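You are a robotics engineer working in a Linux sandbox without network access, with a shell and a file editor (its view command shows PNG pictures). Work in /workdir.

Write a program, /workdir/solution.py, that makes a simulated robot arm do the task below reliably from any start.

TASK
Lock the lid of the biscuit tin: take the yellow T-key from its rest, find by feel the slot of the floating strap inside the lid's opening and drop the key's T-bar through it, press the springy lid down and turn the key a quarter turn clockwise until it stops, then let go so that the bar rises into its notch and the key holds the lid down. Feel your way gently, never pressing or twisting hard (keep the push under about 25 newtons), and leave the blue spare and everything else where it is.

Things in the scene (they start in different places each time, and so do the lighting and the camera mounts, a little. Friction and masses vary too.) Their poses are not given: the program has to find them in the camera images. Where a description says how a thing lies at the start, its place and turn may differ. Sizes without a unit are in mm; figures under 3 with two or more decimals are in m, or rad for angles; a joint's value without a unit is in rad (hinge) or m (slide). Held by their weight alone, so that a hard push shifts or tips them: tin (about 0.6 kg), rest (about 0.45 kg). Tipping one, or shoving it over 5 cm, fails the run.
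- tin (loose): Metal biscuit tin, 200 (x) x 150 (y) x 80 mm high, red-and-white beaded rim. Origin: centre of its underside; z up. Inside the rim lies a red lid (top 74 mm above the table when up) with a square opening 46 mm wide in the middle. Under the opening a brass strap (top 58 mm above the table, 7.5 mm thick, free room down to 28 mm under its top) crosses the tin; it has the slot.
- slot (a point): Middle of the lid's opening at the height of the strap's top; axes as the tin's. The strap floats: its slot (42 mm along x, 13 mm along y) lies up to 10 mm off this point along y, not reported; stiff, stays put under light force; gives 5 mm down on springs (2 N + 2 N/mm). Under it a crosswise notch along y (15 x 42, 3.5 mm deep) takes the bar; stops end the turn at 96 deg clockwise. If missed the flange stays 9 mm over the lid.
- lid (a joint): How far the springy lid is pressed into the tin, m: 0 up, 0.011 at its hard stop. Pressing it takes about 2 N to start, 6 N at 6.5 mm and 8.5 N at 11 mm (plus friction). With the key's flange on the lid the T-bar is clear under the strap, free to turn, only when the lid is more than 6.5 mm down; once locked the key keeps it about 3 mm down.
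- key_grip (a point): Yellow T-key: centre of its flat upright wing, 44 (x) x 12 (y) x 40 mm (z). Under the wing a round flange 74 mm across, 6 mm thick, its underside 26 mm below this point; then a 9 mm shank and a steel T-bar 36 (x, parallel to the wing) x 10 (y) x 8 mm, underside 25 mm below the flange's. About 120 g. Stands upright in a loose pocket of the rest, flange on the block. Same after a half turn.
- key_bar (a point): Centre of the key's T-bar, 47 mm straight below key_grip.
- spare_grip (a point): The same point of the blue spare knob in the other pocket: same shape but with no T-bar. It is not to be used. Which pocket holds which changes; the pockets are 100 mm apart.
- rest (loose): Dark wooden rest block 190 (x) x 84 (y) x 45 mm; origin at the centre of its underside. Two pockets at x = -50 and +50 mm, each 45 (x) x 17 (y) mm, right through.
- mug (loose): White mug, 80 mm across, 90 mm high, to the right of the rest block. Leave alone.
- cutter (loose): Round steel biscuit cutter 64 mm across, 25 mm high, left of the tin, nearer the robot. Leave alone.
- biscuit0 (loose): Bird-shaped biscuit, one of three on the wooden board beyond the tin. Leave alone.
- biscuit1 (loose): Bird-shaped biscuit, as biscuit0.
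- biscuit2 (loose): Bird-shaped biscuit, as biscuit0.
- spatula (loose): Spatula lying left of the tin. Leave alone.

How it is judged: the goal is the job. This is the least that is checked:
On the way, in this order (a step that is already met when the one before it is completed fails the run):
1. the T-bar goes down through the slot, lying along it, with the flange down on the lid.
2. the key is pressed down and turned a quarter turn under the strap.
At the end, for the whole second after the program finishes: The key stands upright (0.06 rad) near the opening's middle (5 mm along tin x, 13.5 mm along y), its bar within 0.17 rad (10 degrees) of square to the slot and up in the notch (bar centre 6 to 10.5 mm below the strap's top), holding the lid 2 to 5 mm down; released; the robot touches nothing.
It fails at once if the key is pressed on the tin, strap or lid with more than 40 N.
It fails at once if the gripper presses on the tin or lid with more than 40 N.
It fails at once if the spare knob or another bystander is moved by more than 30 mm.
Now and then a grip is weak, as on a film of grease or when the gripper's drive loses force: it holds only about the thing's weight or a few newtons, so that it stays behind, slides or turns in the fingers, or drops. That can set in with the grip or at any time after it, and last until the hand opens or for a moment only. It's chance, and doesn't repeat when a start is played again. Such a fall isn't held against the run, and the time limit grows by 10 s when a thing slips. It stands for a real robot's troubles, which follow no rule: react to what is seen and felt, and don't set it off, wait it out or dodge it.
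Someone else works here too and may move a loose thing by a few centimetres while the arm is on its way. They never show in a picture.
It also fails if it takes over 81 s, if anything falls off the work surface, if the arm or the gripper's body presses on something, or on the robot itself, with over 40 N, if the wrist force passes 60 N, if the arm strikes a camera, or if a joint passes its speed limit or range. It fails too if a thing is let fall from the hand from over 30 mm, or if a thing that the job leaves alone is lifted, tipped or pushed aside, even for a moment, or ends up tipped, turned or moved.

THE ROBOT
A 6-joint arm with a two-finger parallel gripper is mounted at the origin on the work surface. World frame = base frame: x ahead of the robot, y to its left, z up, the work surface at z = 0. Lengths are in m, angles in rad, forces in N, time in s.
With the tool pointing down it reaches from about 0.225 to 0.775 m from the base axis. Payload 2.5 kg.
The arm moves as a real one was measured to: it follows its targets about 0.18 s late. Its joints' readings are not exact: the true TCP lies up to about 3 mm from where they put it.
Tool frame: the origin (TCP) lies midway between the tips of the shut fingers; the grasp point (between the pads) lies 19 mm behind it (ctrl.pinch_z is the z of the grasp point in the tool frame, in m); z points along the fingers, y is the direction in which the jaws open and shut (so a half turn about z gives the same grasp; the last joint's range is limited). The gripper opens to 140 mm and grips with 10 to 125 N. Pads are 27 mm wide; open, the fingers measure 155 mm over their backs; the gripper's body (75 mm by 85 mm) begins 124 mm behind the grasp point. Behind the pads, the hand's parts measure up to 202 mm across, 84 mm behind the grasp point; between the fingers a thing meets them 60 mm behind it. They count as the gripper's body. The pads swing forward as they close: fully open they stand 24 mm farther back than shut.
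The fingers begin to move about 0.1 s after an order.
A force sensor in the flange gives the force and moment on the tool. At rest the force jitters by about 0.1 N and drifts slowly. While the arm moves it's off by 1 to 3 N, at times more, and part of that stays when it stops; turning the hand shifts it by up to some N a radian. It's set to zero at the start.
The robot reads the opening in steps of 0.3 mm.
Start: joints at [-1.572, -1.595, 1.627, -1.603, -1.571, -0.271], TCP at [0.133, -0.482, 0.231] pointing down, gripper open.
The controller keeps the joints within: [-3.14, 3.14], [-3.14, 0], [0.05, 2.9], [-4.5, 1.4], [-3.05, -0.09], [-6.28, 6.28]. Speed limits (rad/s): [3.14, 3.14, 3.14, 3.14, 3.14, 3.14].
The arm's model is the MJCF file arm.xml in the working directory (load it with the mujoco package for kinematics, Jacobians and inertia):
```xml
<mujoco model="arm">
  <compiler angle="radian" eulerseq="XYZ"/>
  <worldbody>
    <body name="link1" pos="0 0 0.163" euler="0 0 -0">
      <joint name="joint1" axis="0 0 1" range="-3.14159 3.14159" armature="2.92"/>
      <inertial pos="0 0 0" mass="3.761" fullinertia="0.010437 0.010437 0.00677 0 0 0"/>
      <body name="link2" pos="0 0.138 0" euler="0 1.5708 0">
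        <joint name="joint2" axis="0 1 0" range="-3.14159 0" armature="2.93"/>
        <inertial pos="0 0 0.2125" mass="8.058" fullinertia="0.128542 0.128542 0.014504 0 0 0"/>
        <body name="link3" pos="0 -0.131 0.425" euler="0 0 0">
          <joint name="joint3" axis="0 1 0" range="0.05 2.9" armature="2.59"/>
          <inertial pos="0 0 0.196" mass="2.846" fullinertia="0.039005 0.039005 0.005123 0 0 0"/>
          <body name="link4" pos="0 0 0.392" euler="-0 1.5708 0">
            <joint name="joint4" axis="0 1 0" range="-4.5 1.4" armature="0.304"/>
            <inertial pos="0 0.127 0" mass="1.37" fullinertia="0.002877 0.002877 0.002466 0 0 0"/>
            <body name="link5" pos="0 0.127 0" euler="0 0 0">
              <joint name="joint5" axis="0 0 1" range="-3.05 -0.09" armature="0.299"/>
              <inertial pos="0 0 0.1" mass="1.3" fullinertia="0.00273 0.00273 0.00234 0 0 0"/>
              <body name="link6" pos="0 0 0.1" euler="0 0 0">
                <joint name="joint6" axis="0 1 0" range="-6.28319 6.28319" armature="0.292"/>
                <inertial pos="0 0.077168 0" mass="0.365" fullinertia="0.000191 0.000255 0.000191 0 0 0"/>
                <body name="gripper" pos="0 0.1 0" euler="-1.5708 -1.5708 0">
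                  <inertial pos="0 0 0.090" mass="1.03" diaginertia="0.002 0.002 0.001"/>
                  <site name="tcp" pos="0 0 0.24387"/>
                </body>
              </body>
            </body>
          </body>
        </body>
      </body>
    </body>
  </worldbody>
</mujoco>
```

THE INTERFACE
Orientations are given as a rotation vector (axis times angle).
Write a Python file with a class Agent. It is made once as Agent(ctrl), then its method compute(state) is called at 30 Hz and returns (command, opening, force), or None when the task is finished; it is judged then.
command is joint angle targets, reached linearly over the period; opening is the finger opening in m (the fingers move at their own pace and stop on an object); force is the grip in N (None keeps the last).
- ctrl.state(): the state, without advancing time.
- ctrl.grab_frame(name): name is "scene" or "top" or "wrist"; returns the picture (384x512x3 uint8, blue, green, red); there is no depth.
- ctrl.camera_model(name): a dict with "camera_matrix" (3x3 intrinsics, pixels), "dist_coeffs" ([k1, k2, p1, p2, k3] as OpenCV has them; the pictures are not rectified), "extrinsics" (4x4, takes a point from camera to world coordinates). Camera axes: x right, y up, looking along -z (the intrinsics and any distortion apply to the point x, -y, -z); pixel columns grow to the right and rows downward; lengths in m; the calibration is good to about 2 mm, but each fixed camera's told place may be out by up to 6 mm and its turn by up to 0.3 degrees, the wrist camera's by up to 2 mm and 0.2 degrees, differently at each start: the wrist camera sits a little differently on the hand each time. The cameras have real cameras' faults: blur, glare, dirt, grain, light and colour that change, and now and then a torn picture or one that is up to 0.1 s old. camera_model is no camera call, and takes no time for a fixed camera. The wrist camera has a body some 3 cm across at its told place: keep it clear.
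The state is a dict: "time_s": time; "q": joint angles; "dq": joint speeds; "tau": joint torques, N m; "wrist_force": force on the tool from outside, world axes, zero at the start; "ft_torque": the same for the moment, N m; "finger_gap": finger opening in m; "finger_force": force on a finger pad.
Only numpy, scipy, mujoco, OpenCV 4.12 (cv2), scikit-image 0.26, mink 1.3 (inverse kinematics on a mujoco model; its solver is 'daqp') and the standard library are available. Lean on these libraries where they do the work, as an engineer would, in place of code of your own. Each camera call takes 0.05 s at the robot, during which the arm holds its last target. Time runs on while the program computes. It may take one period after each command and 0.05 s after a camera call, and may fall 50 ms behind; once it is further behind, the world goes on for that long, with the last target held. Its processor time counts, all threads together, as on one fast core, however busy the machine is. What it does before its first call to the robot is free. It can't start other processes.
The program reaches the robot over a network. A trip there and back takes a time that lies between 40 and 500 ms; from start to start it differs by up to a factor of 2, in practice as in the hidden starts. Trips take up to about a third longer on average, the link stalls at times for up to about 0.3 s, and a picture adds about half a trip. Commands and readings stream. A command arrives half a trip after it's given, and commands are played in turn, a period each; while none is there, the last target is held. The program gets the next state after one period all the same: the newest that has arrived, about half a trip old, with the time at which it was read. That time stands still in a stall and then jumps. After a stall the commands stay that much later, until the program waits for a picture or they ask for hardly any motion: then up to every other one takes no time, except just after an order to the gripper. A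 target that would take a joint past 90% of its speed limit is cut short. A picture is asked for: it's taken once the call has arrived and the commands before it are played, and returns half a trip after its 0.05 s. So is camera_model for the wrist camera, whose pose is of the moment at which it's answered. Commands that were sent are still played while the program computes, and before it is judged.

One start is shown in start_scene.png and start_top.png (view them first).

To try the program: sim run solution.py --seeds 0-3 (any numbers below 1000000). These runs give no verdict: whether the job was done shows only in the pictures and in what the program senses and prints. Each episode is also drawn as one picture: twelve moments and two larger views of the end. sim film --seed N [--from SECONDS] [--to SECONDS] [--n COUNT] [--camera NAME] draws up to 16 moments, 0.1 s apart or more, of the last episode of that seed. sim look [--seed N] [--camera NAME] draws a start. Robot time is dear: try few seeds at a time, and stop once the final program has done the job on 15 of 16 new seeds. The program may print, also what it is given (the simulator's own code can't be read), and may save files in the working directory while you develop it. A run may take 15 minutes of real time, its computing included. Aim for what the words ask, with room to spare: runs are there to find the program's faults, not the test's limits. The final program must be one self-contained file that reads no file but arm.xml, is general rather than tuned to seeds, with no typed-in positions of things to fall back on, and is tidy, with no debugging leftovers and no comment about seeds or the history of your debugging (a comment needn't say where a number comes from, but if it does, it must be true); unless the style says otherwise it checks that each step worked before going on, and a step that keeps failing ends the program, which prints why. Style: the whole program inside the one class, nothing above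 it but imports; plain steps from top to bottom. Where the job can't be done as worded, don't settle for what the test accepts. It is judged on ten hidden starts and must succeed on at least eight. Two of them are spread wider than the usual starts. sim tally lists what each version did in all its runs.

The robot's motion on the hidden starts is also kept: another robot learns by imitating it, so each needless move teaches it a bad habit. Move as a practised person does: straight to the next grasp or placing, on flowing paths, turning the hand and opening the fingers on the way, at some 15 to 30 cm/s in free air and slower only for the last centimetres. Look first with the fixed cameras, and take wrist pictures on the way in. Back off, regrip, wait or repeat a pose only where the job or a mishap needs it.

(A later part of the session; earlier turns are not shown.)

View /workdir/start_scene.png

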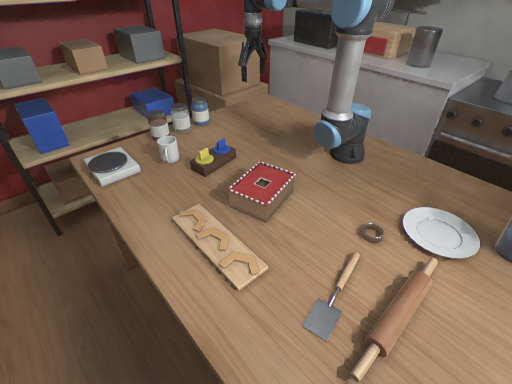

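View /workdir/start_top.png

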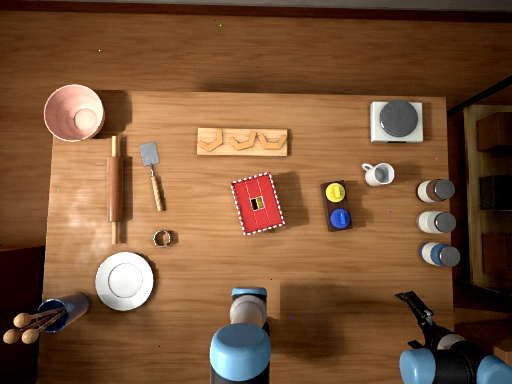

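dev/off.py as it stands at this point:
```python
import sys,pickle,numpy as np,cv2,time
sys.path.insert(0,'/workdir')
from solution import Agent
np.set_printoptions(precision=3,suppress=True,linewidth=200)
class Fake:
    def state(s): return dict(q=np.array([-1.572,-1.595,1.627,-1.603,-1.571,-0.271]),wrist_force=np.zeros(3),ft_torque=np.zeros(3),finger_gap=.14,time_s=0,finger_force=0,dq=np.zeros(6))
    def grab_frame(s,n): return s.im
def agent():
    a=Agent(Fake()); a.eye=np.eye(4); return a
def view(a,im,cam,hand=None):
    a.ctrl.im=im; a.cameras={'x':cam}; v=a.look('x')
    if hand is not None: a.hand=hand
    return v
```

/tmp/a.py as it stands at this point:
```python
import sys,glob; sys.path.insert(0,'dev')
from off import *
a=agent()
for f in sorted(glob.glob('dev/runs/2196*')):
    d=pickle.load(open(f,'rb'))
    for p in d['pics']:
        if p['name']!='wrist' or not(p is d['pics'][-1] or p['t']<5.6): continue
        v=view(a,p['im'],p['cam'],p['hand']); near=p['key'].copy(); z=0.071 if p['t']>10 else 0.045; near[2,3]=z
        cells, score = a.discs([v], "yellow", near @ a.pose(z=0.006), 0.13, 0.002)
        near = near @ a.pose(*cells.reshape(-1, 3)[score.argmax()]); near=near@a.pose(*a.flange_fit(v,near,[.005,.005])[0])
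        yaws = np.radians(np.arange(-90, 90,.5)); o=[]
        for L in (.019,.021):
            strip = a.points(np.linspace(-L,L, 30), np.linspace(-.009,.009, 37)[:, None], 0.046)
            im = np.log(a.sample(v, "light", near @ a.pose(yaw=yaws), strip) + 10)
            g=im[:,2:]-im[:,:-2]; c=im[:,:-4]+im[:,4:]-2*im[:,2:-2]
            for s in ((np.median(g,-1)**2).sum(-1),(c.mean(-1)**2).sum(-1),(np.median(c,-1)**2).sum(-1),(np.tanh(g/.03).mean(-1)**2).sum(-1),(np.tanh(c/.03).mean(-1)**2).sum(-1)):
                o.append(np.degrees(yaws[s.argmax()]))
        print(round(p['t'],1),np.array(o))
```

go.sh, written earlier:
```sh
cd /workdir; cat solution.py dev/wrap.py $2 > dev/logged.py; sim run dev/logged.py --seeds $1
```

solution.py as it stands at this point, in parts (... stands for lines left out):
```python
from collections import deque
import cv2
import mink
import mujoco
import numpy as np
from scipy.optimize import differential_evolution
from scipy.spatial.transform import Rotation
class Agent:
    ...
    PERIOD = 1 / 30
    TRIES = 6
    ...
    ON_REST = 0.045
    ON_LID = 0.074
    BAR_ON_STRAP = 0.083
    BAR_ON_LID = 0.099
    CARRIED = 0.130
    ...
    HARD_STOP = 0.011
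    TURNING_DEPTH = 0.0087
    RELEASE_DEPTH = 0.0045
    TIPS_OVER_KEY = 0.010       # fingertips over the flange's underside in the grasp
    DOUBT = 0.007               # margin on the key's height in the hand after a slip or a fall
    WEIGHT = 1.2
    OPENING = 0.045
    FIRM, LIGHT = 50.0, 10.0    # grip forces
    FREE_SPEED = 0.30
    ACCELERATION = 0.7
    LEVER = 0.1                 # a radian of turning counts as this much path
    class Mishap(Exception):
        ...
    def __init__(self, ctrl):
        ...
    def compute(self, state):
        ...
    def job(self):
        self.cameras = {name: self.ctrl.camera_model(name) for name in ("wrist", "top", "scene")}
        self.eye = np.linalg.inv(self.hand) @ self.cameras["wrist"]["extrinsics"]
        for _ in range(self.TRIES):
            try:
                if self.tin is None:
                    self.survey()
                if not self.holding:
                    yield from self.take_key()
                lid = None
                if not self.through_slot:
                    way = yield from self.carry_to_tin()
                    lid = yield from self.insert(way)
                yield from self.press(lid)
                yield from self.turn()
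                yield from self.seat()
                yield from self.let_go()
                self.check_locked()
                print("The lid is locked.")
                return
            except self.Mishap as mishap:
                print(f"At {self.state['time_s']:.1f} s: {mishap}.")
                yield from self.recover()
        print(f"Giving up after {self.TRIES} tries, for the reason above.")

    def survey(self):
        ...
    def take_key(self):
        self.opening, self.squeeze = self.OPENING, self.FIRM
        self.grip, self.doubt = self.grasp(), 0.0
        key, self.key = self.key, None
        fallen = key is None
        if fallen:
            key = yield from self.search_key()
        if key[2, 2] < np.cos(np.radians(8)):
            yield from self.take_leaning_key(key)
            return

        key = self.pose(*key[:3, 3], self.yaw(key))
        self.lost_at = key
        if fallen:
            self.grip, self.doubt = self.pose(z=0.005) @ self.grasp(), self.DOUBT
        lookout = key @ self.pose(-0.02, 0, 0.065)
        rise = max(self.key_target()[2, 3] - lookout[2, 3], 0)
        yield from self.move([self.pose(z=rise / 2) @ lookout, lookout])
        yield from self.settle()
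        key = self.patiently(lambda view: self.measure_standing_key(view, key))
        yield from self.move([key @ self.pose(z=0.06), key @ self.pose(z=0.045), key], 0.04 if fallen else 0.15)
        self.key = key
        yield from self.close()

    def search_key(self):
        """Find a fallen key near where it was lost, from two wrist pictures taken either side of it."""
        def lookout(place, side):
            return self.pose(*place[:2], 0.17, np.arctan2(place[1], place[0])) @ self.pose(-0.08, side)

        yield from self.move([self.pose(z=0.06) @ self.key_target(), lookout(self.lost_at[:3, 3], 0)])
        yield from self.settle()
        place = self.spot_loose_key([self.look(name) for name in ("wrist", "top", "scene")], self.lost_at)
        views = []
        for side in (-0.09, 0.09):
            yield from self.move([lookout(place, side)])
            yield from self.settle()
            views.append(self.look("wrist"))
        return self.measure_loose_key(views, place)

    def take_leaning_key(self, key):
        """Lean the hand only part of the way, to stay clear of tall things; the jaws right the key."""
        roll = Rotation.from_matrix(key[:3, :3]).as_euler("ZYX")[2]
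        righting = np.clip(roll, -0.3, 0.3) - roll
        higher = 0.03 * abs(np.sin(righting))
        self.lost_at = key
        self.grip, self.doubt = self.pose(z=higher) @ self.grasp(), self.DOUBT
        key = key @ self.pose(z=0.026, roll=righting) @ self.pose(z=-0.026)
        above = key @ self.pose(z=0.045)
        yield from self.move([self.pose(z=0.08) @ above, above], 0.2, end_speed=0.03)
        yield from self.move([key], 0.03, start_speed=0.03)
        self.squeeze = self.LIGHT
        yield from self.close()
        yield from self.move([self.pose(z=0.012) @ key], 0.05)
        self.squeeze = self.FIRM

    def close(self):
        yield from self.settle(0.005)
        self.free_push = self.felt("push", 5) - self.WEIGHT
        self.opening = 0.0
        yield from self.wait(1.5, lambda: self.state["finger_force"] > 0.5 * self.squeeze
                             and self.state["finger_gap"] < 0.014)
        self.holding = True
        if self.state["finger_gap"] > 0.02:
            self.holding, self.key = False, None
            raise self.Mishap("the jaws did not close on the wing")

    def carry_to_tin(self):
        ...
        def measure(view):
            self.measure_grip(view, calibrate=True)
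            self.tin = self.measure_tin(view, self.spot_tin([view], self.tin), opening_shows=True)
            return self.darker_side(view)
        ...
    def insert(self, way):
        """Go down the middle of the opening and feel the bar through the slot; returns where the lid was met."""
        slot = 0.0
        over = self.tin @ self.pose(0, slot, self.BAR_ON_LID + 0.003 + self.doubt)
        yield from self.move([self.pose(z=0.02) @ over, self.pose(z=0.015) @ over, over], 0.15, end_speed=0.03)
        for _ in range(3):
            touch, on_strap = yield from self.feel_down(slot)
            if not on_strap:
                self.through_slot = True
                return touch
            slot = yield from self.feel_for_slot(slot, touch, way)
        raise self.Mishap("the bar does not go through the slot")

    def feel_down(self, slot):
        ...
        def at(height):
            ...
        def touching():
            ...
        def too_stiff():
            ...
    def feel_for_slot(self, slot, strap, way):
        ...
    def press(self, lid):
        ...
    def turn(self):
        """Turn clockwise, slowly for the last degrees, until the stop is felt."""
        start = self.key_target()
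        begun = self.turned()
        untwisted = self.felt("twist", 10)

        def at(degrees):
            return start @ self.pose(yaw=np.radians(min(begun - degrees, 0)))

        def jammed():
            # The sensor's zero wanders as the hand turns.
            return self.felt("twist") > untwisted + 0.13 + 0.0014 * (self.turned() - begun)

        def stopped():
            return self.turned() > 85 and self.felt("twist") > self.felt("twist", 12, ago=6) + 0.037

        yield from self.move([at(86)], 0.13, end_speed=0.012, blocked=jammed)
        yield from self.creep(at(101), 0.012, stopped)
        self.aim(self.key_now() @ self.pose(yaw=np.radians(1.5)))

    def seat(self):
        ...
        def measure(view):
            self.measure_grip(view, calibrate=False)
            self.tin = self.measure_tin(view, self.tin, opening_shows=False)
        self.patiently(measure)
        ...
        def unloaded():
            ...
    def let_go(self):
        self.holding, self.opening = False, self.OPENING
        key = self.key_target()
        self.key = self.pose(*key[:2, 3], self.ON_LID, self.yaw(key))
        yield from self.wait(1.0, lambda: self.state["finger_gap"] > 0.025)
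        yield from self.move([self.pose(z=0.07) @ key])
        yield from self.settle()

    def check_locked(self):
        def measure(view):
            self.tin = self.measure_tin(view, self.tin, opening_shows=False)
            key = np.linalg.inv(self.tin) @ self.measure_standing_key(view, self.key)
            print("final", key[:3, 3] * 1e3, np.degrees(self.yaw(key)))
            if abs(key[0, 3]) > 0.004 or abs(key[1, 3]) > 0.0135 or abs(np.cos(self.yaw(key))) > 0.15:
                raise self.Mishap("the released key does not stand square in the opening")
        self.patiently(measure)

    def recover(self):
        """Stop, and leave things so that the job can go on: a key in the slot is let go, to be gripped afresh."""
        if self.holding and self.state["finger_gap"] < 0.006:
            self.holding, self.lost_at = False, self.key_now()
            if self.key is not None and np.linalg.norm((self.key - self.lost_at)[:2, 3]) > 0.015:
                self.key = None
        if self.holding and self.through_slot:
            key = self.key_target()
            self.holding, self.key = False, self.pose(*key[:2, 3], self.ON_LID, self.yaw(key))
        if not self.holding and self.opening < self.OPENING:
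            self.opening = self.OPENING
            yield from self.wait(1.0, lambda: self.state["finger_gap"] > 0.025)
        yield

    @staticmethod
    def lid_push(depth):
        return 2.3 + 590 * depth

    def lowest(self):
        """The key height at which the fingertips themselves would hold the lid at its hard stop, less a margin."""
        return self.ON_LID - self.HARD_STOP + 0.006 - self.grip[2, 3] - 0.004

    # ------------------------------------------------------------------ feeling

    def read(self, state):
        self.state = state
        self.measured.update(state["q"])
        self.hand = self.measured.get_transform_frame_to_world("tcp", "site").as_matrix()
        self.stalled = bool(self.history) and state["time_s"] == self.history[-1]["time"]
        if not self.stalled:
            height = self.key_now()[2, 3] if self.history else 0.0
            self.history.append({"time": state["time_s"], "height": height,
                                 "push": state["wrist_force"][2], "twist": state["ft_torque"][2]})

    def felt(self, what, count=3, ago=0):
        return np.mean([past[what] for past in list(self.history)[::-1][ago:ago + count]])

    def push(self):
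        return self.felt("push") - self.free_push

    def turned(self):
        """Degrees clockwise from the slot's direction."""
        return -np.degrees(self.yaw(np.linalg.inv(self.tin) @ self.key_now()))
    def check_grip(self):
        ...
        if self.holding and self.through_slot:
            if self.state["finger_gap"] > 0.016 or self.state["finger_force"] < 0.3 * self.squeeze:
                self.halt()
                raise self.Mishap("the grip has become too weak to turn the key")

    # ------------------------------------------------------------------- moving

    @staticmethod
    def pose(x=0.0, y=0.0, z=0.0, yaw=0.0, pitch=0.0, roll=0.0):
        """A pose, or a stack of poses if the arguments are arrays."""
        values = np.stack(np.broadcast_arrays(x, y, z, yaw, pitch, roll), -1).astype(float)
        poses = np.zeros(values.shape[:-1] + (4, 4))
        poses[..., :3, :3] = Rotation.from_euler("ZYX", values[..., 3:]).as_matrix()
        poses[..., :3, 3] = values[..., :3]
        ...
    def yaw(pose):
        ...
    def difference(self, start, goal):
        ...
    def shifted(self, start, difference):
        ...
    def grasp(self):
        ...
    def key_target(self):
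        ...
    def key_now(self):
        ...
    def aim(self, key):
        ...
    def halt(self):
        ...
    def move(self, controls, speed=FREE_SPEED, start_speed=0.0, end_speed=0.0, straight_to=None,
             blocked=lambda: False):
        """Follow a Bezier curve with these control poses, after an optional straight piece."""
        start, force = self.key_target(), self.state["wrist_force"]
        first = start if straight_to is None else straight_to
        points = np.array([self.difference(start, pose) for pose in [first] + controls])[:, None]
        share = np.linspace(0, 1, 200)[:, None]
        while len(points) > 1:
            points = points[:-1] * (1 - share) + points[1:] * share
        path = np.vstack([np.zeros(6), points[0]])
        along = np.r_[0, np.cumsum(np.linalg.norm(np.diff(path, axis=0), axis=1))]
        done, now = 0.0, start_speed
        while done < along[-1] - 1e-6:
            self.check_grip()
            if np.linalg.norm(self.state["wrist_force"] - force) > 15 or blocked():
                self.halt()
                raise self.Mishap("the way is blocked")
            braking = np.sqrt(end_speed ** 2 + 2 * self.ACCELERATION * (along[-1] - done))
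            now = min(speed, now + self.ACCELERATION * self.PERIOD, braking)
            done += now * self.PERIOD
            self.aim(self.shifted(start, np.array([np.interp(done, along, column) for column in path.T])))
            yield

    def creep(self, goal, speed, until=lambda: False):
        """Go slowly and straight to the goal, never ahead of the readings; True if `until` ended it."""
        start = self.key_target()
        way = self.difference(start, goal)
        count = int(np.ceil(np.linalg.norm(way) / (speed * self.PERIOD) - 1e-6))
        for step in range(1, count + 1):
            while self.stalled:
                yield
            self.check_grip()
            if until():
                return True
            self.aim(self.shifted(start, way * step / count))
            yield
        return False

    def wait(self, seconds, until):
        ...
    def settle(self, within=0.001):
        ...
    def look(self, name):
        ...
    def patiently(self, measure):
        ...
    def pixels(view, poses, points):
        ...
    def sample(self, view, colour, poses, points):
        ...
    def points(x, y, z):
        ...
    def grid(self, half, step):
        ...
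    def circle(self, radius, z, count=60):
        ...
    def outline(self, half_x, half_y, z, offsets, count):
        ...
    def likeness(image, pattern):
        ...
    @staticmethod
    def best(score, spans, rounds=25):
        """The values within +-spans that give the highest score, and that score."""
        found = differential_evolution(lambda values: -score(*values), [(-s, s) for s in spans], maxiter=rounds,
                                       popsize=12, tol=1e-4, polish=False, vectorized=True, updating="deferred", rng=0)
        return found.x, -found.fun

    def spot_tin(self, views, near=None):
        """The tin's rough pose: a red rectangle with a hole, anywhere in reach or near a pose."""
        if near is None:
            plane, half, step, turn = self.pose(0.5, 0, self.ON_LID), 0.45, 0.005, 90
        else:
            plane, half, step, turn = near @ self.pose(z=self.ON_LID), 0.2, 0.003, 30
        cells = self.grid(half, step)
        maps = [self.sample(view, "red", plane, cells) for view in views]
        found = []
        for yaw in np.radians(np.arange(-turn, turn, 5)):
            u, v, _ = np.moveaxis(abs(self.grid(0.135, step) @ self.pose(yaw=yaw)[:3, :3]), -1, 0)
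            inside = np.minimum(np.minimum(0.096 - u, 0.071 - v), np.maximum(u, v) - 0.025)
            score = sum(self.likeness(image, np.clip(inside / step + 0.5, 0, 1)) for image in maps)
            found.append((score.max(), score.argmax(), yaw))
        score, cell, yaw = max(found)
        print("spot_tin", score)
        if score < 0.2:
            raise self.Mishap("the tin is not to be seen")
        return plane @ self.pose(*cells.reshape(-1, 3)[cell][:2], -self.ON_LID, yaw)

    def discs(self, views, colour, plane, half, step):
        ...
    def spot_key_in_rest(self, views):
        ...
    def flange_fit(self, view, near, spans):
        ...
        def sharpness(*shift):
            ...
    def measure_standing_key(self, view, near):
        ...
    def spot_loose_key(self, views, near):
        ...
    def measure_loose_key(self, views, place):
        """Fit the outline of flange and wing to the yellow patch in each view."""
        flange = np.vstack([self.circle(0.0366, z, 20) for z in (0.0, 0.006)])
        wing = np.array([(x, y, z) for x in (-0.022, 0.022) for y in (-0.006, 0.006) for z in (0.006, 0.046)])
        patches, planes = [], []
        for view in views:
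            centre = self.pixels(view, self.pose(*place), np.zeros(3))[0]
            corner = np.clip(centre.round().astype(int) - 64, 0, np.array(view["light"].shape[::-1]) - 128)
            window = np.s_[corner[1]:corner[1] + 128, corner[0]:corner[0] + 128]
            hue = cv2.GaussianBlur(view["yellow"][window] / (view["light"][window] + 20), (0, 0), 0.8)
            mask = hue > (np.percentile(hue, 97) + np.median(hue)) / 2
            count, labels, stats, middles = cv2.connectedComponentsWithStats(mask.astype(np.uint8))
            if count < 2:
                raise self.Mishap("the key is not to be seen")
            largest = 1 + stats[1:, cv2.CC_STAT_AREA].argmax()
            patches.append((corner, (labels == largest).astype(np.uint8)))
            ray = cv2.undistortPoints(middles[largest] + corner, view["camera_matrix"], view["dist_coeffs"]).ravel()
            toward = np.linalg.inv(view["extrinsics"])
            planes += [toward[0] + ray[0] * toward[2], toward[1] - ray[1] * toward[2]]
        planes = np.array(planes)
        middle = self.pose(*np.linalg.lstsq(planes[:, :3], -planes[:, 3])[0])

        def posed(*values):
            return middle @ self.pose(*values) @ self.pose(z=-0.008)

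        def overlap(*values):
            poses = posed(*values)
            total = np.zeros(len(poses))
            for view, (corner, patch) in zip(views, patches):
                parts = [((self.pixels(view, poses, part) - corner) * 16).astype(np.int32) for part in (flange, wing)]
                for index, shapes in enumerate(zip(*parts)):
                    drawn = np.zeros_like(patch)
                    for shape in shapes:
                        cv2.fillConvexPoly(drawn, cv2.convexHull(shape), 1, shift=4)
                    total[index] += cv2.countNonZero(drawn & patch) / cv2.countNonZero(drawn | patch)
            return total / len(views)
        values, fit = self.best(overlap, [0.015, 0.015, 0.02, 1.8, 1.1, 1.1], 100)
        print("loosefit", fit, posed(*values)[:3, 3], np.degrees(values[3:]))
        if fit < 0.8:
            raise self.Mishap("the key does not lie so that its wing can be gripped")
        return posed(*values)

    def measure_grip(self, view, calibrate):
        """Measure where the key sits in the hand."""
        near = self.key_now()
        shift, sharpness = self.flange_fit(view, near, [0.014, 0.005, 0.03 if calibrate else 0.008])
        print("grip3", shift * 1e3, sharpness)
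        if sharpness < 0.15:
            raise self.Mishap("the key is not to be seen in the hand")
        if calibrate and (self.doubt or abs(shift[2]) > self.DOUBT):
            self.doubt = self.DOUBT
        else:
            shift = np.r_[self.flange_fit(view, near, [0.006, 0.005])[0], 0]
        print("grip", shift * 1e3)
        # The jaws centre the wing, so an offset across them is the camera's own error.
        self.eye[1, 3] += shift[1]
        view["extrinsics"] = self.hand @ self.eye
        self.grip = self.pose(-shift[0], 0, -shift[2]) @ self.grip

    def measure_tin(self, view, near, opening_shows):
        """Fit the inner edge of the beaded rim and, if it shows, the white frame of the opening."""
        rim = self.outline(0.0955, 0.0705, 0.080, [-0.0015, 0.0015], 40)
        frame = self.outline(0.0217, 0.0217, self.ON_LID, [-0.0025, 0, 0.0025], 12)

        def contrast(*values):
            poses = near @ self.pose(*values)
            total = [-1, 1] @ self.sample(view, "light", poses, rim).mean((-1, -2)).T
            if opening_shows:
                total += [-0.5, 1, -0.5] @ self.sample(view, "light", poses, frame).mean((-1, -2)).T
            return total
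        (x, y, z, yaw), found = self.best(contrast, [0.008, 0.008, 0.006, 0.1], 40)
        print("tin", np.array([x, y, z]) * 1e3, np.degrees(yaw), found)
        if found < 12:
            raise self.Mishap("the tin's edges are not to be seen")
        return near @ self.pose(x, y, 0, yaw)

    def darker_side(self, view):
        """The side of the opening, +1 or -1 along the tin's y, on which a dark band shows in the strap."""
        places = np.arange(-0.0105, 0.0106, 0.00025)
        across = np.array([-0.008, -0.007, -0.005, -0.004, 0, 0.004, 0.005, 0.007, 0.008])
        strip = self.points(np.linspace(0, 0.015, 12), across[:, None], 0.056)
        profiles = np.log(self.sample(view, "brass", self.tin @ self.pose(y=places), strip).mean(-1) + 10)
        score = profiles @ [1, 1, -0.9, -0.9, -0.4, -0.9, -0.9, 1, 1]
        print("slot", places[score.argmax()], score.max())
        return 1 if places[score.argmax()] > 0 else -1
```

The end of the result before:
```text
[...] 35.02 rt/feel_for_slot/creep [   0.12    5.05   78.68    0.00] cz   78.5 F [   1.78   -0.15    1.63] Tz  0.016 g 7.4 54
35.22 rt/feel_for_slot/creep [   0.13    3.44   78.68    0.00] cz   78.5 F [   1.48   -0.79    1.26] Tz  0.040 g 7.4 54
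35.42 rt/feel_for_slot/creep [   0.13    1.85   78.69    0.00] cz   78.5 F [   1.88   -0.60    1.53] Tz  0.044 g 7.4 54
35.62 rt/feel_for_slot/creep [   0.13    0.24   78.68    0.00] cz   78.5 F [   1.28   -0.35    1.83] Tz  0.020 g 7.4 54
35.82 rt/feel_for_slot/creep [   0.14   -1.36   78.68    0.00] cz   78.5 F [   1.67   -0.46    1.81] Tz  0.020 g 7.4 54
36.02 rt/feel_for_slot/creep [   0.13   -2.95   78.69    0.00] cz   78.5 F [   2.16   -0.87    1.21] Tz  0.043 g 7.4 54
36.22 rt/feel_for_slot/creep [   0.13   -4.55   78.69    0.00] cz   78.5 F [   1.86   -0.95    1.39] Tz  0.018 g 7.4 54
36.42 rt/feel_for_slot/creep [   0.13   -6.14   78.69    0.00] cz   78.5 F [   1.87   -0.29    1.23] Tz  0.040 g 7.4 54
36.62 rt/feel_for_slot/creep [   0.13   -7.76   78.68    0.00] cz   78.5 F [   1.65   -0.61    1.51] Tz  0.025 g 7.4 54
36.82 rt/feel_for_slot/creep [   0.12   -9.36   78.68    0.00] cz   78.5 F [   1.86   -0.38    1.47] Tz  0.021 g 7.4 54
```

```bash
cd /workdir; cat > /tmp/a.py <<'E'
import sys,glob; sys.path.insert(0,'dev')
from off import *
a=agent(); rows=[]
for f,place in (('219916688073686_15455',(.449,-.123,.03)),('219884228320949_15458',(.337,.107,.06)),('219874691984288_15456',(.372,.08,.03))):
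    d=pickle.load(open(f'dev/runs/{f}.pkl','rb')); ps=d['pics'][6:8]; vs=[view(a,p['im'],p['cam']) for p in ps]
    t=time.process_time()
    try: K=a.measure_loose_key(vs,np.array(place))
    except Exception as e: print(e); K=None
    print(time.process_time()-t)
    r=[]
    for p,v in zip(ps,vs):
        c=a.pixels(v,a.pose(*place),np.zeros(3))[0].round().astype(int)-64; w=np.s_[c[1]:c[1]+128,c[0]:c[0]+128]
        im=cv2.resize(p['im'][w],None,fx=3,fy=3,interpolation=cv2.INTER_CUBIC)
        hue = cv2.GaussianBlur(v["yellow"][w] / (v["light"][w] + 20), (0, 0), 0.8); m=hue > (np.percentile(hue, 97) + np.median(hue)) / 2
        m=cv2.cvtColor(cv2.resize(m.astype(np.uint8)*255,None,fx=3,fy=3,interpolation=0),cv2.COLOR_GRAY2BGR)
        if K is not None:
          for part in (np.vstack([a.circle(0.0366, z, 20) for z in (0.0, 0.006)]),np.array([(x, y, z) for x in (-0.022, 0.022) for y in (-0.006, 0.006) for z in (0.006, 0.046)])):
            cv2.polylines(m,[cv2.convexHull(((a.pixels(v,K,part)-c)*3+1).astype(np.int32))],True,(0,0,255))
        r+=[im,m]
    rows.append(np.hstack(r))
cv2.imwrite('/tmp/m.png',np.vstack(rows))
E
python3 /tmp/a.py
```

View /tmp/m.png

```text
loosefit 0.9571956186705883 [ 0.448 -0.126  0.016] [-24.811  -2.649 -35.083]
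0.29011025
loosefit 0.897677590410174 [0.343 0.11  0.02 ] [-41.506   1.118  37.622]
0.2839131989999999
loosefit 0.7922832546705608 [ 0.375  0.074 -0.001] [ -0.378 -24.683 -30.949]
the key does not lie so that its wing can be gripped
0.28187446699999996
```

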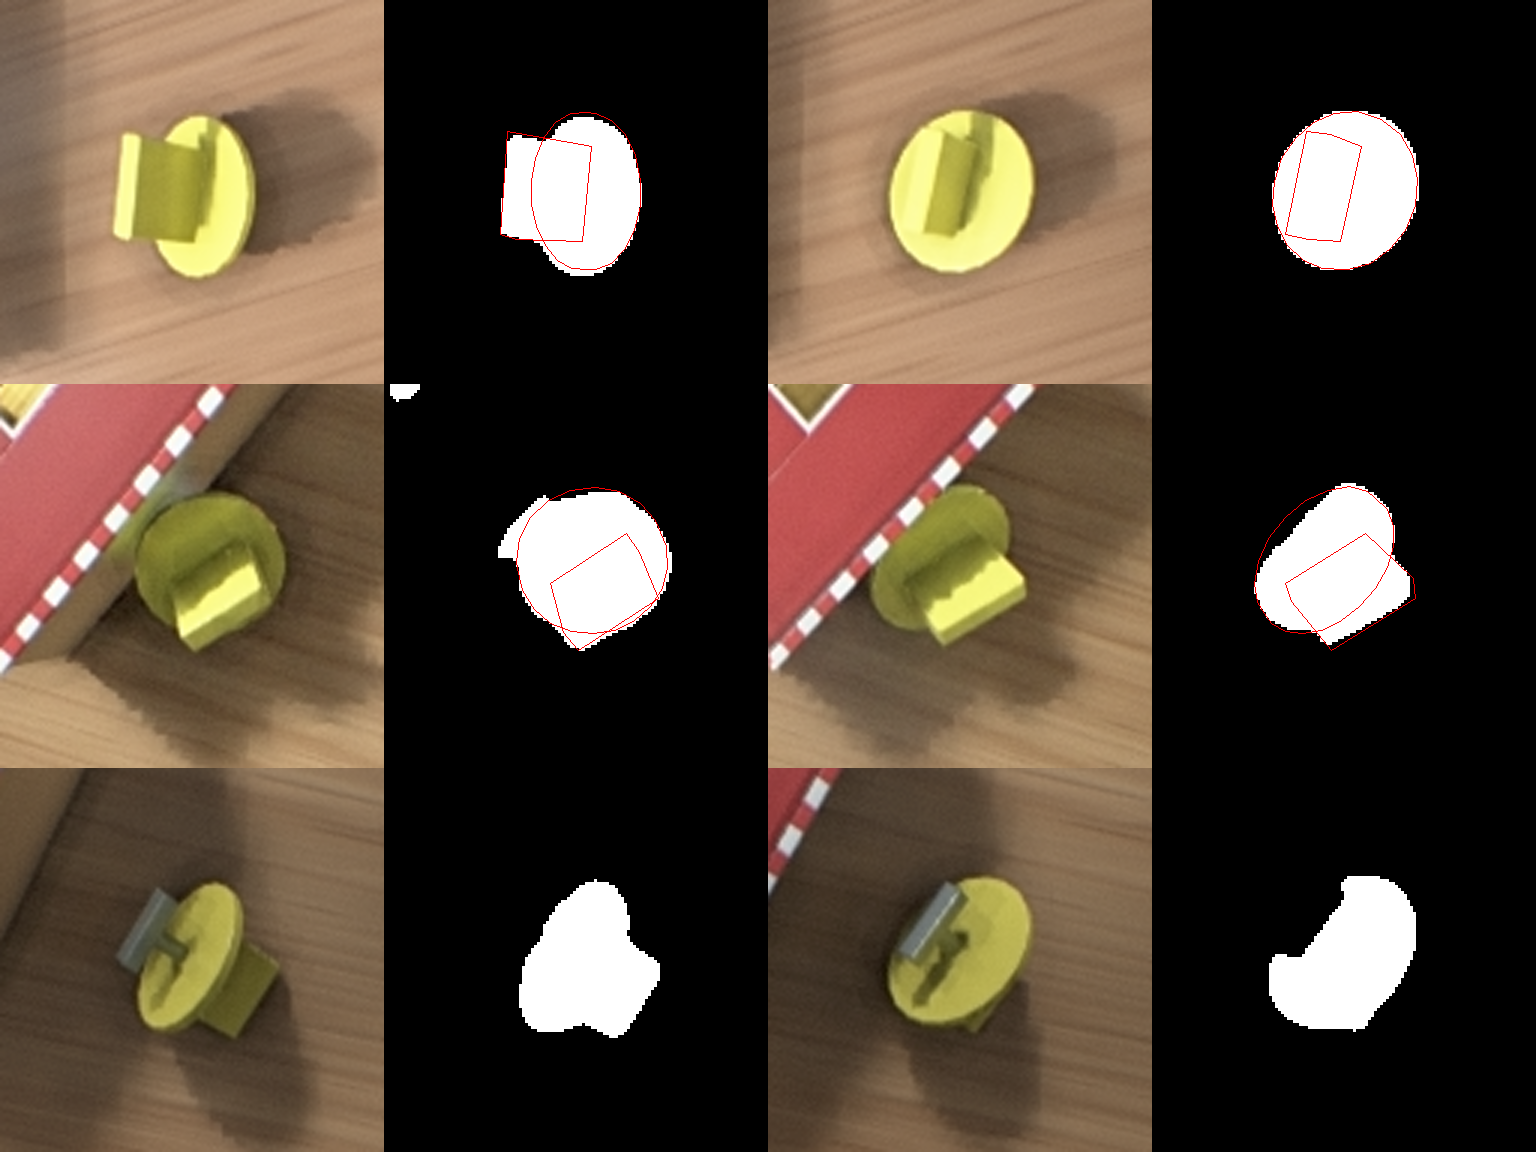

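```bash
cd /workdir; python3 - <<'E'
s=open('solution.py').read()
def rep(a,b):
    global s
    assert s.count(a)==1,(a,s.count(a)); s=s.replace(a,b)
rep("if fit < 0.8:","if fit < 0.85:")
rep('''        yield from self.close()
        yield from self.move([self.pose(z=0.012) @ key], 0.05)
        self.squeeze = self.FIRM
''','''        yield from self.close(0.03)
        yield from self.move([self.pose(z=0.015) @ key], 0.05)
        self.squeeze = self.FIRM
''')
rep('''        self.key = key
        yield from self.close()''','''        self.key = key
        yield from self.close(0.014)''')
rep("    def close(self):","    def close(self, widest):")
rep('''and self.state["finger_gap"] < 0.014)
        self.holding = True
        if self.state["finger_gap"] > 0.02:
            self.holding, self.key = False, None
            raise self.Mishap("the jaws did not close on the wing")
''','''and self.state["finger_gap"] < widest)
        if self.state["finger_gap"] >= widest:
            self.key = None
            raise self.Mishap("the jaws did not close on the wing")
        self.holding = True
''')
rep('''                self.through_slot = True
                return touch
''','''                self.through_slot = True
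                if self.doubt or abs(touch - self.ON_LID) > 0.002:
                    self.halt()
                    raise self.Mishap("the key is in the slot, but may sit askew in the hand")
                return touch
''')
rep('''            self.tin = self.measure_tin(view, self.tin, opening_shows=False)
        self.patiently(measure)
        key =''','''            self.follow_tin(view)
        self.patiently(measure)
        key =''')
rep('''            self.tin = self.measure_tin(view, self.tin, opening_shows=False)
            key = np''','''            self.follow_tin(view)
            key = np''')
rep('''    def darker_side''','''    def follow_tin(self, view):
        """Measure the tin with the key in it; a key that jams can drag it round clockwise."""
        try:
            self.tin = self.measure_tin(view, self.tin, opening_shows=False)
        except self.Mishap:
            rough = self.spot_tin([view], self.tin, range(-110, 20, 5))
            self.tin = self.measure_tin(view, rough, opening_shows=False)

    def darker_side''')
rep("def spot_tin(self, views, near=None):","def spot_tin(self, views, near=None, degrees=range(-90, 90, 5)):")
rep("plane, half, step, turn = self.pose(0.5, 0, self.ON_LID), 0.45, 0.005, 90","plane, half, step = self.pose(0.5, 0, self.ON_LID), 0.45, 0.005")
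rep("plane, half, step, turn = near @ self.pose(z=self.ON_LID), 0.2, 0.003, 30","plane, half, step = near @ self.pose(z=self.ON_LID), 0.2, 0.003")
rep("np.radians(np.arange(-turn, turn, 5))","np.radians(degrees)")
rep("self.spot_tin([view], self.tin), opening_shows=True)","self.spot_tin([view], self.tin, range(-30, 35, 5)), opening_shows=True)")
rep("if found < 12:","if found < 18:")
a=s.index("    def recover"); b=s.index("    @staticmethod\n    def lid_push")
s=s[:a]+'''    def recover(self):
        """Leave things so that the job can go on."""
        if self.holding and self.state["finger_gap"] < 0.006:
            # The key is gone. Unless it just stayed behind, it has to be searched for.
            self.lost_at = self.key_now()
            if self.key is not None and np.linalg.norm((self.key - self.lost_at)[:2, 3]) > 0.015:
                self.key = None
        elif self.holding and self.through_slot:
            # In the slot it stands upright by itself, to be gripped afresh.
            self.key = self.standing_in_tin()
        elif self.holding and self.doubt:
            yield from self.set_down()
        elif self.holding:
            self.doubt = self.DOUBT
            return
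        self.holding, self.opening = False, self.OPENING
        yield from self.wait(1.0, lambda: self.state["finger_gap"] > 0.03)

    def set_down(self):
        """Lower a badly held key onto the lid, beside the opening."""
        self.holding, self.key = False, None
        self.lost_at = self.tin @ self.pose(-0.058, 0, self.BAR_ON_LID)
        here = self.key_target()
        clear = self.pose(z=max(self.CARRIED + 0.01 - here[2, 3], 0)) @ here
        try:
            yield from self.move([self.pose(z=0.04) @ self.lost_at], 0.15, straight_to=clear)
        except self.Mishap as mishap:
            print(f"Setting the key down: {mishap}.")
        yield from self.settle()
        self.free_push = self.felt("push", 5)
        yield from self.creep(self.pose(z=-0.06) @ self.key_target(), 0.02, lambda: self.push() > 2.5)
        self.halt()

    def standing_in_tin(self):
        key = self.key_now()
        return self.pose(*key[:2, 3], self.ON_LID, self.yaw(key))

'''+s[b:]
rep('''        key = self.key_target()
        self.key = self.pose(*key[:2, 3], self.ON_LID, self.yaw(key))
        yield from self.wait(1.0, lambda: self.state["finger_gap"] > 0.025)
        yield from self.move([self.pose(z=0.07) @ key])''','''        self.key = self.standing_in_tin()
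        yield from self.wait(1.0, lambda: self.state["finger_gap"] > 0.025)
        yield from self.move([self.pose(z=0.07) @ self.key_target()])''')
rep('''        start, force = self.key_target(), self.state["wrist_force"]
''','''        start = self.key_target()
        most = np.linalg.norm(self.state["wrist_force"]) + 12
''')
rep('''np.linalg.norm(self.state["wrist_force"] - force) > 15''','''np.linalg.norm(self.state["wrist_force"]) > most''')
rep('''        yield from self.move([self.pose(z=0.06) @ self.key_target(), lookout(self.lost_at[:3, 3], 0)])''','''        backed_out = self.key_target() @ self.pose(z=0.04)
        yield from self.move([self.pose(z=0.03) @ backed_out, lookout(self.lost_at[:3, 3], 0)], straight_to=backed_out)''')
rep('''        self.eye[1, 3] += shift[1]
''','''        if abs(self.eye_error + shift[1]) > 0.0045 or self.state["finger_gap"] < 0.009:
            self.doubt = self.DOUBT
            raise self.Mishap("the key sits crooked in the hand")
        self.eye_error += shift[1]
        self.eye[1, 3] += shift[1]
''')
rep('''@ self.cameras["wrist"]["extrinsics"]
''','''@ self.cameras["wrist"]["extrinsics"]
        self.eye_error = 0.0
''')
rep("[0.014, 0.005, 0.03 if","[0.014, 0.008, 0.03 if")
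rep("[0.006, 0.005])[0]","[0.008, 0.008])[0]")
rep("                self.through_slot = True\n","                self.through_slot = True\n                print('lid', touch)\n")
rep("TRIES = 6","TRIES = 7")
open('solution.py','w').write(s)
E
cat > dev/drop.py <<'E'
_B2=Agent
class Agent(_B2):
    left=None
    def compute(s,st):
        r=super().compute(st)
        if r is None: return r
        if s.left is None and s.holding:
            a=s.key[:2,3]; b=s.tin[:2,3]; gone=np.linalg.norm(s.key_now()[:2,3]-a)
            frac=[0.05,0.2,0.4,0.9][int(a[0]*1e5)%4]
            if gone>frac*np.linalg.norm(b-a)-0.035 and s.key_now()[2,3]>0.1: s.left=5; print('DROP',frac,st['time_s'])
        if s.left:
            s.left-=1; return r[0],0.02,r[2]
        return r
E
bash dev/go.sh 13-16 dev/drop.py
```

```text
seed 13: ran (34.09 s, 0.78 s of it while the program computed)
  peaks (forces smoothed over 0.04 s; joint_speed as a share of its limit): {'wrist_N': 16.81, 'joint_speed': 0.41}; upsets: ['tin was moved 32 mm at 4.8 s']
  printed:
    spot_rest 1.4099116
    spot_tin 1.7588706
    key 0.9088985 0.4751342535018921 [0.681 0.547 2.178]
    wing 5.0 0.13350049 0.013940557
    DROP 0.2 4.4917
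    At 4.9 s: the key slipped out of the hand.
    loose (np.float32(2.3582895), (np.float64(0.4533870865190756), np.float64(-0.1527430349776529), np.float64(0.04)))
    loosefit 0.9666283792986738 [ 0.453 -0.157  0.021] [ -1.236  -3.561 -37.266]
    grip3 [ 0.141 -1.408  1.808] 0.6072435975074768
    grip [ 0.141 -1.408  1.808]
    spot_tin 0.5324108
    tin [ 0.348 -0.81   2.387] 1.8077445389551978 140.9814453125
    slot 0.009250000000000017 2.5350578784942615
    lid 0.07929571771124252
    At 19.8 s: the key is in the slot, but may sit askew in the hand.
    key 0.8588047 0.8021049499511719 [ 1.415 -0.857  4.027]
    wing -1.0 0.24681355 0.0051199147
    grip3 [0.57  0.531 1.15 ] 0.6718373894691467
    grip [0.28  0.619 0.   ]
    tin [ 1.68  -1.416  1.295] -1.5378055638730892 80.74671173095703
    seat 6.6494912643461825 1.98000739272871
    tin [ 0.2   -0.789  2.696] -0.045593390937913425 84.35684204101562
    key 0.87981313 0.7159560918807983 [0.711 0.158 0.195]
    wing -4.0 0.021689925 0.0008082929
    final [ 0.317 10.819 74.   ] -93.9605960940476
    The lid is locked.
    LOG dev/runs/220046018244150_21363.pkl
seed 14: ran (34.79 s, 0.8 s of it while the program computed)
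  peaks (forces smoothed over 0.04 s; joint_speed as a share of its limit): {'wrist_N': 15.15, 'joint_speed': 0.41}
  printed:
    spot_rest 1.3534201
    spot_tin 1.7517005
    key 0.83194304 0.4316207766532898 [-0.202 -0.734 -0.352]
    wing -5.0 0.12026223 0.0014318078
    DROP 0.4 4.8833
    grip3 [ -1.148  -7.999 -22.642] 0.5068700909614563
    grip [ -1.148  -7.999 -22.642]
    grip3 [ -1.162  -7.999 -22.376] 0.495174765586853
    grip [ -1.162  -7.999 -22.376]
    At 5.9 s: the key sits crooked in the hand.
    loose (np.float32(1.9437872), (np.float64(0.40149782799441736), np.float64(0.0031628316871112165), np.float64(0.09000000000000001)))
    loosefit 0.9222206489782208 [ 0.403 -0.001  0.09 ] [ 18.459  -0.586 -44.316]
    grip3 [-0.371 -0.492  5.444] 0.6421154737472534
    grip [-0.371 -0.492  5.444]
    spot_tin 0.44632336
    tin [2.593 1.659 1.098] -3.7888081729717684 157.2981414794922
    slot -0.006749999999999997 2.631601619720458
    lid 0.07494445507850639
    At 21.8 s: the key is in the slot, but may sit askew in the hand.
    key 0.84804255 0.8097716569900513 [ 0.193 -0.993  1.947]
    wing 1.0 0.1963805 0.004794913
    grip3 [0.587 0.531 1.011] 0.7266486287117004
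    grip [0.35  0.586 0.   ]
    tin [ 0.498 -0.744  0.017] 0.09972943335906598 79.93061828613281
    seat 6.931409461218982 2.5467904395949814
    tin [ 0.035 -0.042  1.412] -0.029308508891209933 78.58384704589844
    key 0.8193009 0.7408721446990967 [ 0.275  0.316 -1.258]
    wing 2.0 0.07755571 0.010576394
    final [ 0.558 -7.258 74.   ] -87.97722662121006
    The lid is locked.
    LOG dev/runs/220048069195487_21365.pkl
seed 15: ran (33.1 s, 0.78 s of it while the program computed)
  peaks (forces smoothed over 0.04 s; joint_speed as a share of its limit): {'wrist_N': 14.83, 'joint_speed': 0.41}
  printed:
    spot_rest 1.3798332
    spot_tin 1.8195074
    key 0.913254 0.4628797173500061 [ 0.849 -0.767  3.621]
    wing 5.0 0.15311068 0.009186583
    DROP 0.2 4.4083
    At 4.8 s: the key slipped out of the hand.
    loose (np.float32(2.2645571), (np.float64(0.39736959783778625), np.float64(-0.1484208839418025), np.float64(0.03)))
    loosefit 0.9594362935284778 [ 0.396 -0.153  0.018] [-14.953  -4.878 -37.947]
    grip3 [0.279 1.864 5.418] 0.6772982478141785
    grip [0.279 1.864 5.418]
    spot_tin 0.5645476
    tin [0.24  0.827 2.58 ] -0.5563178340836434 175.1999740600586
    slot -0.004499999999999995 4.289232397079468
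    lid 0.0793559305128414
    At 19.6 s: the key is in the slot, but may sit askew in the hand.
    key 0.8481766 0.8124765753746033 [0.037 0.782 3.839]
    wing -1.0 0.2248357 0.0021011308
    grip3 [0.89  0.593 1.663] 0.7806808352470398
    grip [0.507 0.638 0.   ]
    tin [ 0.789 -1.632  1.342] -0.48079845546869093 78.57688903808594
    seat 7.43115839966158 2.0377319063174646
    tin [0.163 0.384 2.434] 0.043246124412740276 79.50230407714844
    key 0.88235587 0.7568430304527283 [0.393 0.296 0.689]
    wing 1.0 0.028458193 0.0026330657
    final [ 0.466 -4.372 74.   ] -89.04773845810388
    The lid is locked.
    LOG dev/runs/220045227029324_21367.pkl
seed 16: ran (36.56 s, 0.84 s of it while the program computed)
  peaks (forces smoothed over 0.04 s; joint_speed as a share of its limit): {'wrist_N': 13.92, 'joint_speed': 0.48}; upsets: ['tin was moved 20 mm at 8.5 s']
  printed:
    spot_rest 1.1779999
    spot_tin 1.593764
    key 0.93144757 0.4956694543361664 [-0.023  0.362  2.462]
    wing 3.0000000000000004 0.17127927 0.0013888496
    At 4.7 s: the key slipped out of the hand.
    key 0.9114738 0.47132647037506104 [-0.607  0.544  2.635]
    wing 0.0 0.18589358 0.0023863367
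    DROP 0.9 9.0167
    At 9.6 s: the key slipped out of the hand.
    loose (np.float32(2.107858), (np.float64(0.3474193838657794), np.float64(0.1013500086310978), np.float64(0.09000000000000001)))
    loosefit 0.9464001113588874 [0.347 0.1   0.092] [-18.691  -7.137 -39.97 ]
    grip3 [0.986 0.9   6.315] 0.6157808899879456
    grip [0.986 0.9   6.315]
    spot_tin 0.58577067
    tin [ 0.755 -1.471  2.466] 1.784292037843352 176.11117553710938
    slot 0.004000000000000012 3.1286024093627924
    lid 0.07799363492007905
    At 23.4 s: the key is in the slot, but may sit askew in the hand.
    key 0.9140165 0.8539324402809143 [ 0.578 -0.187  4.585]
    wing -2.0 0.1511699 0.0009703274
    grip3 [ 0.73  -0.156  2.313] 0.770163893699646
    grip [ 0.272 -0.205  0.   ]
    tin [ 1.96  -0.07   1.078] -0.11548862937428428 78.18377685546875
    seat 7.292353607959487 2.367908583495409
    tin [-0.032  0.043  2.334] 0.016259215196329974 77.331787109375
    key 0.89386934 0.7900151610374451 [0.626 0.332 0.991]
    wing 0.0 0.078001685 0.00762716
    final [ 0.632  1.506 74.   ] -90.02021671515463
    The lid is locked.
    LOG dev/runs/220061329198902_21368.pkl
seed 13 drawn, picture: /workdir/pics/film_17_13.png
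seed 14 drawn, picture: /workdir/pics/film_17_14.png
seed 15 drawn, picture: /workdir/pics/film_17_15.png
seed 16 drawn, picture: /workdir/pics/film_17_16.png
4 run
```

```bash
cd /workdir; bash dev/go.sh 17-24 | grep -v -e spot_ -e drawn
```

```text
seed 17: ran (17.24 s, 0.41 s of it while the program computed)
  peaks (forces smoothed over 0.04 s; joint_speed as a share of its limit): {'wrist_N': 6.47, 'joint_speed': 0.41}
  printed:
    key 0.88965 0.42600390315055847 [ 1.23  -0.182  1.812]
    wing 0.0 0.1391343 0.00921852
    grip3 [0.157 0.572 1.019] 0.6152589917182922
    grip [0.042 0.592 0.   ]
    tin [-1.705 -2.078  2.586] 2.6723508770995665 160.28208541870117
    slot -0.0027499999999999938 4.0134589672088605
    lid 0.07457429687429218
    grip3 [0.361 0.05  1.346] 0.6275303363800049
    grip [ 0.11  -0.021  0.   ]
    tin [-1.14  -1.875  1.921] 0.3686559142762181 72.4126968383789
    seat 6.780079434715979 2.3135057357486333
    tin [ 0.206 -0.103  3.113] -0.033220214939143275 73.31389236450195
    key 0.8393398 0.6663819551467896 [ 0.628  0.346 -0.184]
    wing 0.0 0.21082953 0.0314005
    final [ 0.553 -1.511 74.   ] -89.96991088840801
    The lid is locked.
    LOG dev/runs/220092413268605_26432.pkl
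seed 18: ran (17.69 s, 0.4 s of it while the program computed)
  peaks (forces smoothed over 0.04 s; joint_speed as a share of its limit): {'wrist_N': 5.54, 'joint_speed': 0.41}; upsets: ['tin was moved 35 mm at 5.7 s']
  printed:
    key 0.8959654 0.41943278908729553 [-1.096 -0.093  1.141]
    wing -2.0 0.17207757 0.0033811305
    grip3 [ 0.078  0.344 -0.209] 0.4736121892929077
    grip [0.091 0.292 0.   ]
    tin [-1.017  1.567  3.274] 1.4432056286066994 152.94524383544922
    slot 0.0032500000000000116 2.830068731307981
    lid 0.07470696888210934
    grip3 [ 0.227 -0.214  1.773] 0.5391789674758911
    grip [-0.061 -0.214  0.   ]
    tin [2.116 0.341 2.367] 0.2240730841347358 57.41333770751953
    seat 6.325125195349884 2.513274817635281
    tin [0.061 0.169 3.949] -0.1182407180204361 56.29637908935547
    key 0.8904388 0.5862568020820618 [ 0.281  0.356 -0.313]
    wing -1.0 0.030316373 0.00056802476
    final [ 0.461  0.936 74.   ] -90.88308323168536
    The lid is locked.
    LOG dev/runs/220091640264672_26436.pkl
seed 19: ran (18.6 s, 0.42 s of it while the program computed)
  peaks (forces smoothed over 0.04 s; joint_speed as a share of its limit): {'wrist_N': 6.62, 'joint_speed': 0.41}
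  printed:
    key 0.88883924 0.4049300253391266 [-0.804  0.218 -0.025]
    wing 0.0 0.17306396 0.02648924
    grip3 [-0.429  1.493 -1.442] 0.5851186513900757
    grip [-0.171  1.415  0.   ]
    tin [-1.592  1.601  1.636] 0.04931303217649541 124.7367172241211
    slot -0.0024999999999999935 3.691792583465575
    lid 0.07454592889066072
    grip3 [ 0.303  0.115 -0.255] 0.6417690515518188
    grip [0.346 0.147 0.   ]
    tin [ 0.131 -1.112  0.672] -0.028470033928647682 65.55152893066406
    seat 6.516162470576922 2.490769383577701
    tin [ 0.309 -0.076  2.562] -0.0575976955310851 60.91448974609375
    key 0.83769816 0.679765522480011 [ 0.558  0.307 -0.933]
    wing 1.0 0.1371409 0.013207043
    final [ 0.321 -2.703 74.   ] -88.94808844210131
    The lid is locked.
    LOG dev/runs/220093170484676_26437.pkl
seed 20: ran (19.32 s, 0.38 s of it while the program computed)
  peaks (forces smoothed over 0.04 s; joint_speed as a share of its limit): {'wrist_N': 5.89, 'joint_speed': 0.41}; upsets: ['tin was moved 26 mm at 5.7 s']
  printed:
    key 0.9174871 0.4403049349784851 [0.458 0.605 2.111]
    wing -2.0 0.15875612 0.0030982092
    grip3 [0.224 0.509 0.401] 0.5641896724700928
    grip [0.155 0.55  0.   ]
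    tin [-1.282 -1.948  1.764] 1.7985066886261456 142.52067184448242
    slot 0.008750000000000016 3.0971416950225814
    lid 0.07398059302030563
    grip3 [ 0.627 -0.166  1.381] 0.6710136532783508
    grip [ 0.353 -0.186  0.   ]
    tin [0.738 0.123 1.484] -0.20970290279380924 72.30955505371094
    seat 6.89492879265811 2.3981870328839543
    tin [ 0.397 -0.253  2.447] -0.24334521797315803 72.98920059204102
    key 0.8801988 0.7210527658462524 [0.509 0.383 0.065]
    wing 0.0 0.030457217 0.0003077064
    final [ 0.341  7.413 74.   ] -89.76134785687354
    The lid is locked.
    LOG dev/runs/220092889255325_26438.pkl
seed 21: ran (18.38 s, 0.38 s of it while the program computed)
  peaks (forces smoothed over 0.04 s; joint_speed as a share of its limit): {'wrist_N': 7.47, 'joint_speed': 0.41}
  printed:
    key 0.87877166 0.4378184676170349 [1.377 0.459 1.873]
    wing 3.0000000000000004 0.06869469 0.014168744
    grip3 [-0.267  0.323 -0.861] 0.5830052495002747
    grip [-0.079  0.291  0.   ]
    tin [-0.462 -0.729  2.009] 1.8670925790693964 146.20536041259766
    slot -0.0009999999999999922 4.426868534088134
    lid 0.07391453480851931
    grip3 [ 0.304 -0.006 -0.257] 0.639658510684967
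    grip [0.382 0.021 0.   ]
    tin [-0.661 -1.713  1.077] 0.2943607279278663 75.35541152954102
    seat 6.768047168668595 2.3246923957094636
    tin [0.291 0.103 2.502] -0.08071917309042646 72.13237380981445
    key 0.8172109 0.747431218624115 [ 0.39   0.146 -0.315]
    wing 0.0 0.10445721 0.011509948
    final [ 0.443 -0.061 74.   ] -89.92592062814524
    The lid is locked.
    LOG dev/runs/220110496945339_27706.pkl
seed 22: ran (17.97 s, 0.42 s of it while the program computed)
  peaks (forces smoothed over 0.04 s; joint_speed as a share of its limit): {'wrist_N': 5.63, 'joint_speed': 0.41}
  printed:
    key 0.9241168 0.4391031265258789 [-0.545 -0.482 -0.788]
    wing -5.0 0.07577999 0.0038754044
    grip3 [-0.265  0.305 -1.49 ] 0.7062447667121887
    grip [-0.022  0.226  0.   ]
    tin [-0.781 -0.226  0.895] -0.742435718913466 139.3780517578125
    slot 0.006000000000000014 3.3322542190551756
    lid 0.07452619830992614
    grip3 [ 0.24  -0.138 -0.123] 0.7589808702468872
    grip [ 0.345 -0.13   0.   ]
    tin [ 0.116 -0.268 -0.072] 0.31008093923376956 65.74287033081055
    seat 6.2699241022838414 2.2239974732812544
    tin [ 0.287 -0.159  1.305] -0.3335211884787945 61.79676818847656
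    key 0.82521003 0.7691803574562073 [ 0.404  0.144 -1.232]
    wing 1.0 0.13579038 0.015754938
    final [ 0.222  4.181 74.   ] -88.67032943648177
    The lid is locked.
    LOG dev/runs/220111629753759_27736.pkl
seed 23: ran (17.9 s, 0.42 s of it while the program computed)
  peaks (forces smoothed over 0.04 s; joint_speed as a share of its limit): {'wrist_N': 6.84, 'joint_speed': 0.41}; upsets: ['tin was moved 27 mm at 5.2 s']
  printed:
    key 0.9353889 0.5697560906410217 [0.435 0.954 3.497]
    wing 0.0 0.048515778 0.010208812
    grip3 [0.917 0.731 2.1  ] 0.7203987836837769
    grip [0.523 0.748 0.   ]
    tin [-2.043  0.657  2.109] -1.7455156195949957 165.39545440673828
    slot 0.002750000000000011 4.250540399551391
    lid 0.07450543648919686
    grip3 [ 0.864 -0.673  4.028] 0.9134098887443542
    grip [ 0.174 -0.572  0.   ]
    tin [ 1.547 -0.084  1.537] 0.18189358248416812 84.26191711425781
    seat 6.480690691086839 2.317750296710943
    tin [0.223 0.175 2.82 ] -0.1217185461441796 80.89698791503906
    key 0.88273776 0.9748625159263611 [0.694 0.152 3.6  ]
    wing -1.0 0.07468202 0.0017722958
    final [-0.212  1.865 74.   ] -90.87550913683943
    The lid is locked.
    LOG dev/runs/220111617680761_27739.pkl
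seed 24: ran (18.51 s, 0.42 s of it while the program computed)
  peaks (forces smoothed over 0.04 s; joint_speed as a share of its limit): {'wrist_N': 15.11, 'joint_speed': 0.41}; upsets: ['tin was moved 35 mm at 2.3 s']
  printed:
    key 0.9251281 0.6288891434669495 [1.105 0.948 5.097]
    wing -5.0 0.02022398 0.006098439
    grip3 [2.069 2.714 1.511] 0.8062784671783447
    grip [1.776 2.616 0.   ]
    tin [-0.34  -1.83  -0.665] 0.9121078685131585 103.16373443603516
    slot -0.0004999999999999918 1.6640598297119134
    lid 0.07408243554181818
    grip3 [-0.16  -0.617  7.263] 1.0492048263549805
    grip [-1.386 -0.561  0.   ]
    tin [-0.751 -0.69  -1.27 ] 0.04629272361834164 72.41935729980469
    seat 6.3861218412377045 2.1338422258731775
    tin [ 0.324  0.133 -0.406] -0.36098662461727915 76.87004089355469
    key 0.8316583 1.2112306356430054 [1.525 0.301 2.322]
    wing 1.0 0.00012562213 4.98429e-07
    final [ 0.348  0.318 74.   ] -88.64104930212594
    The lid is locked.
    LOG dev/runs/220114825980745_27742.pkl
8 run
```

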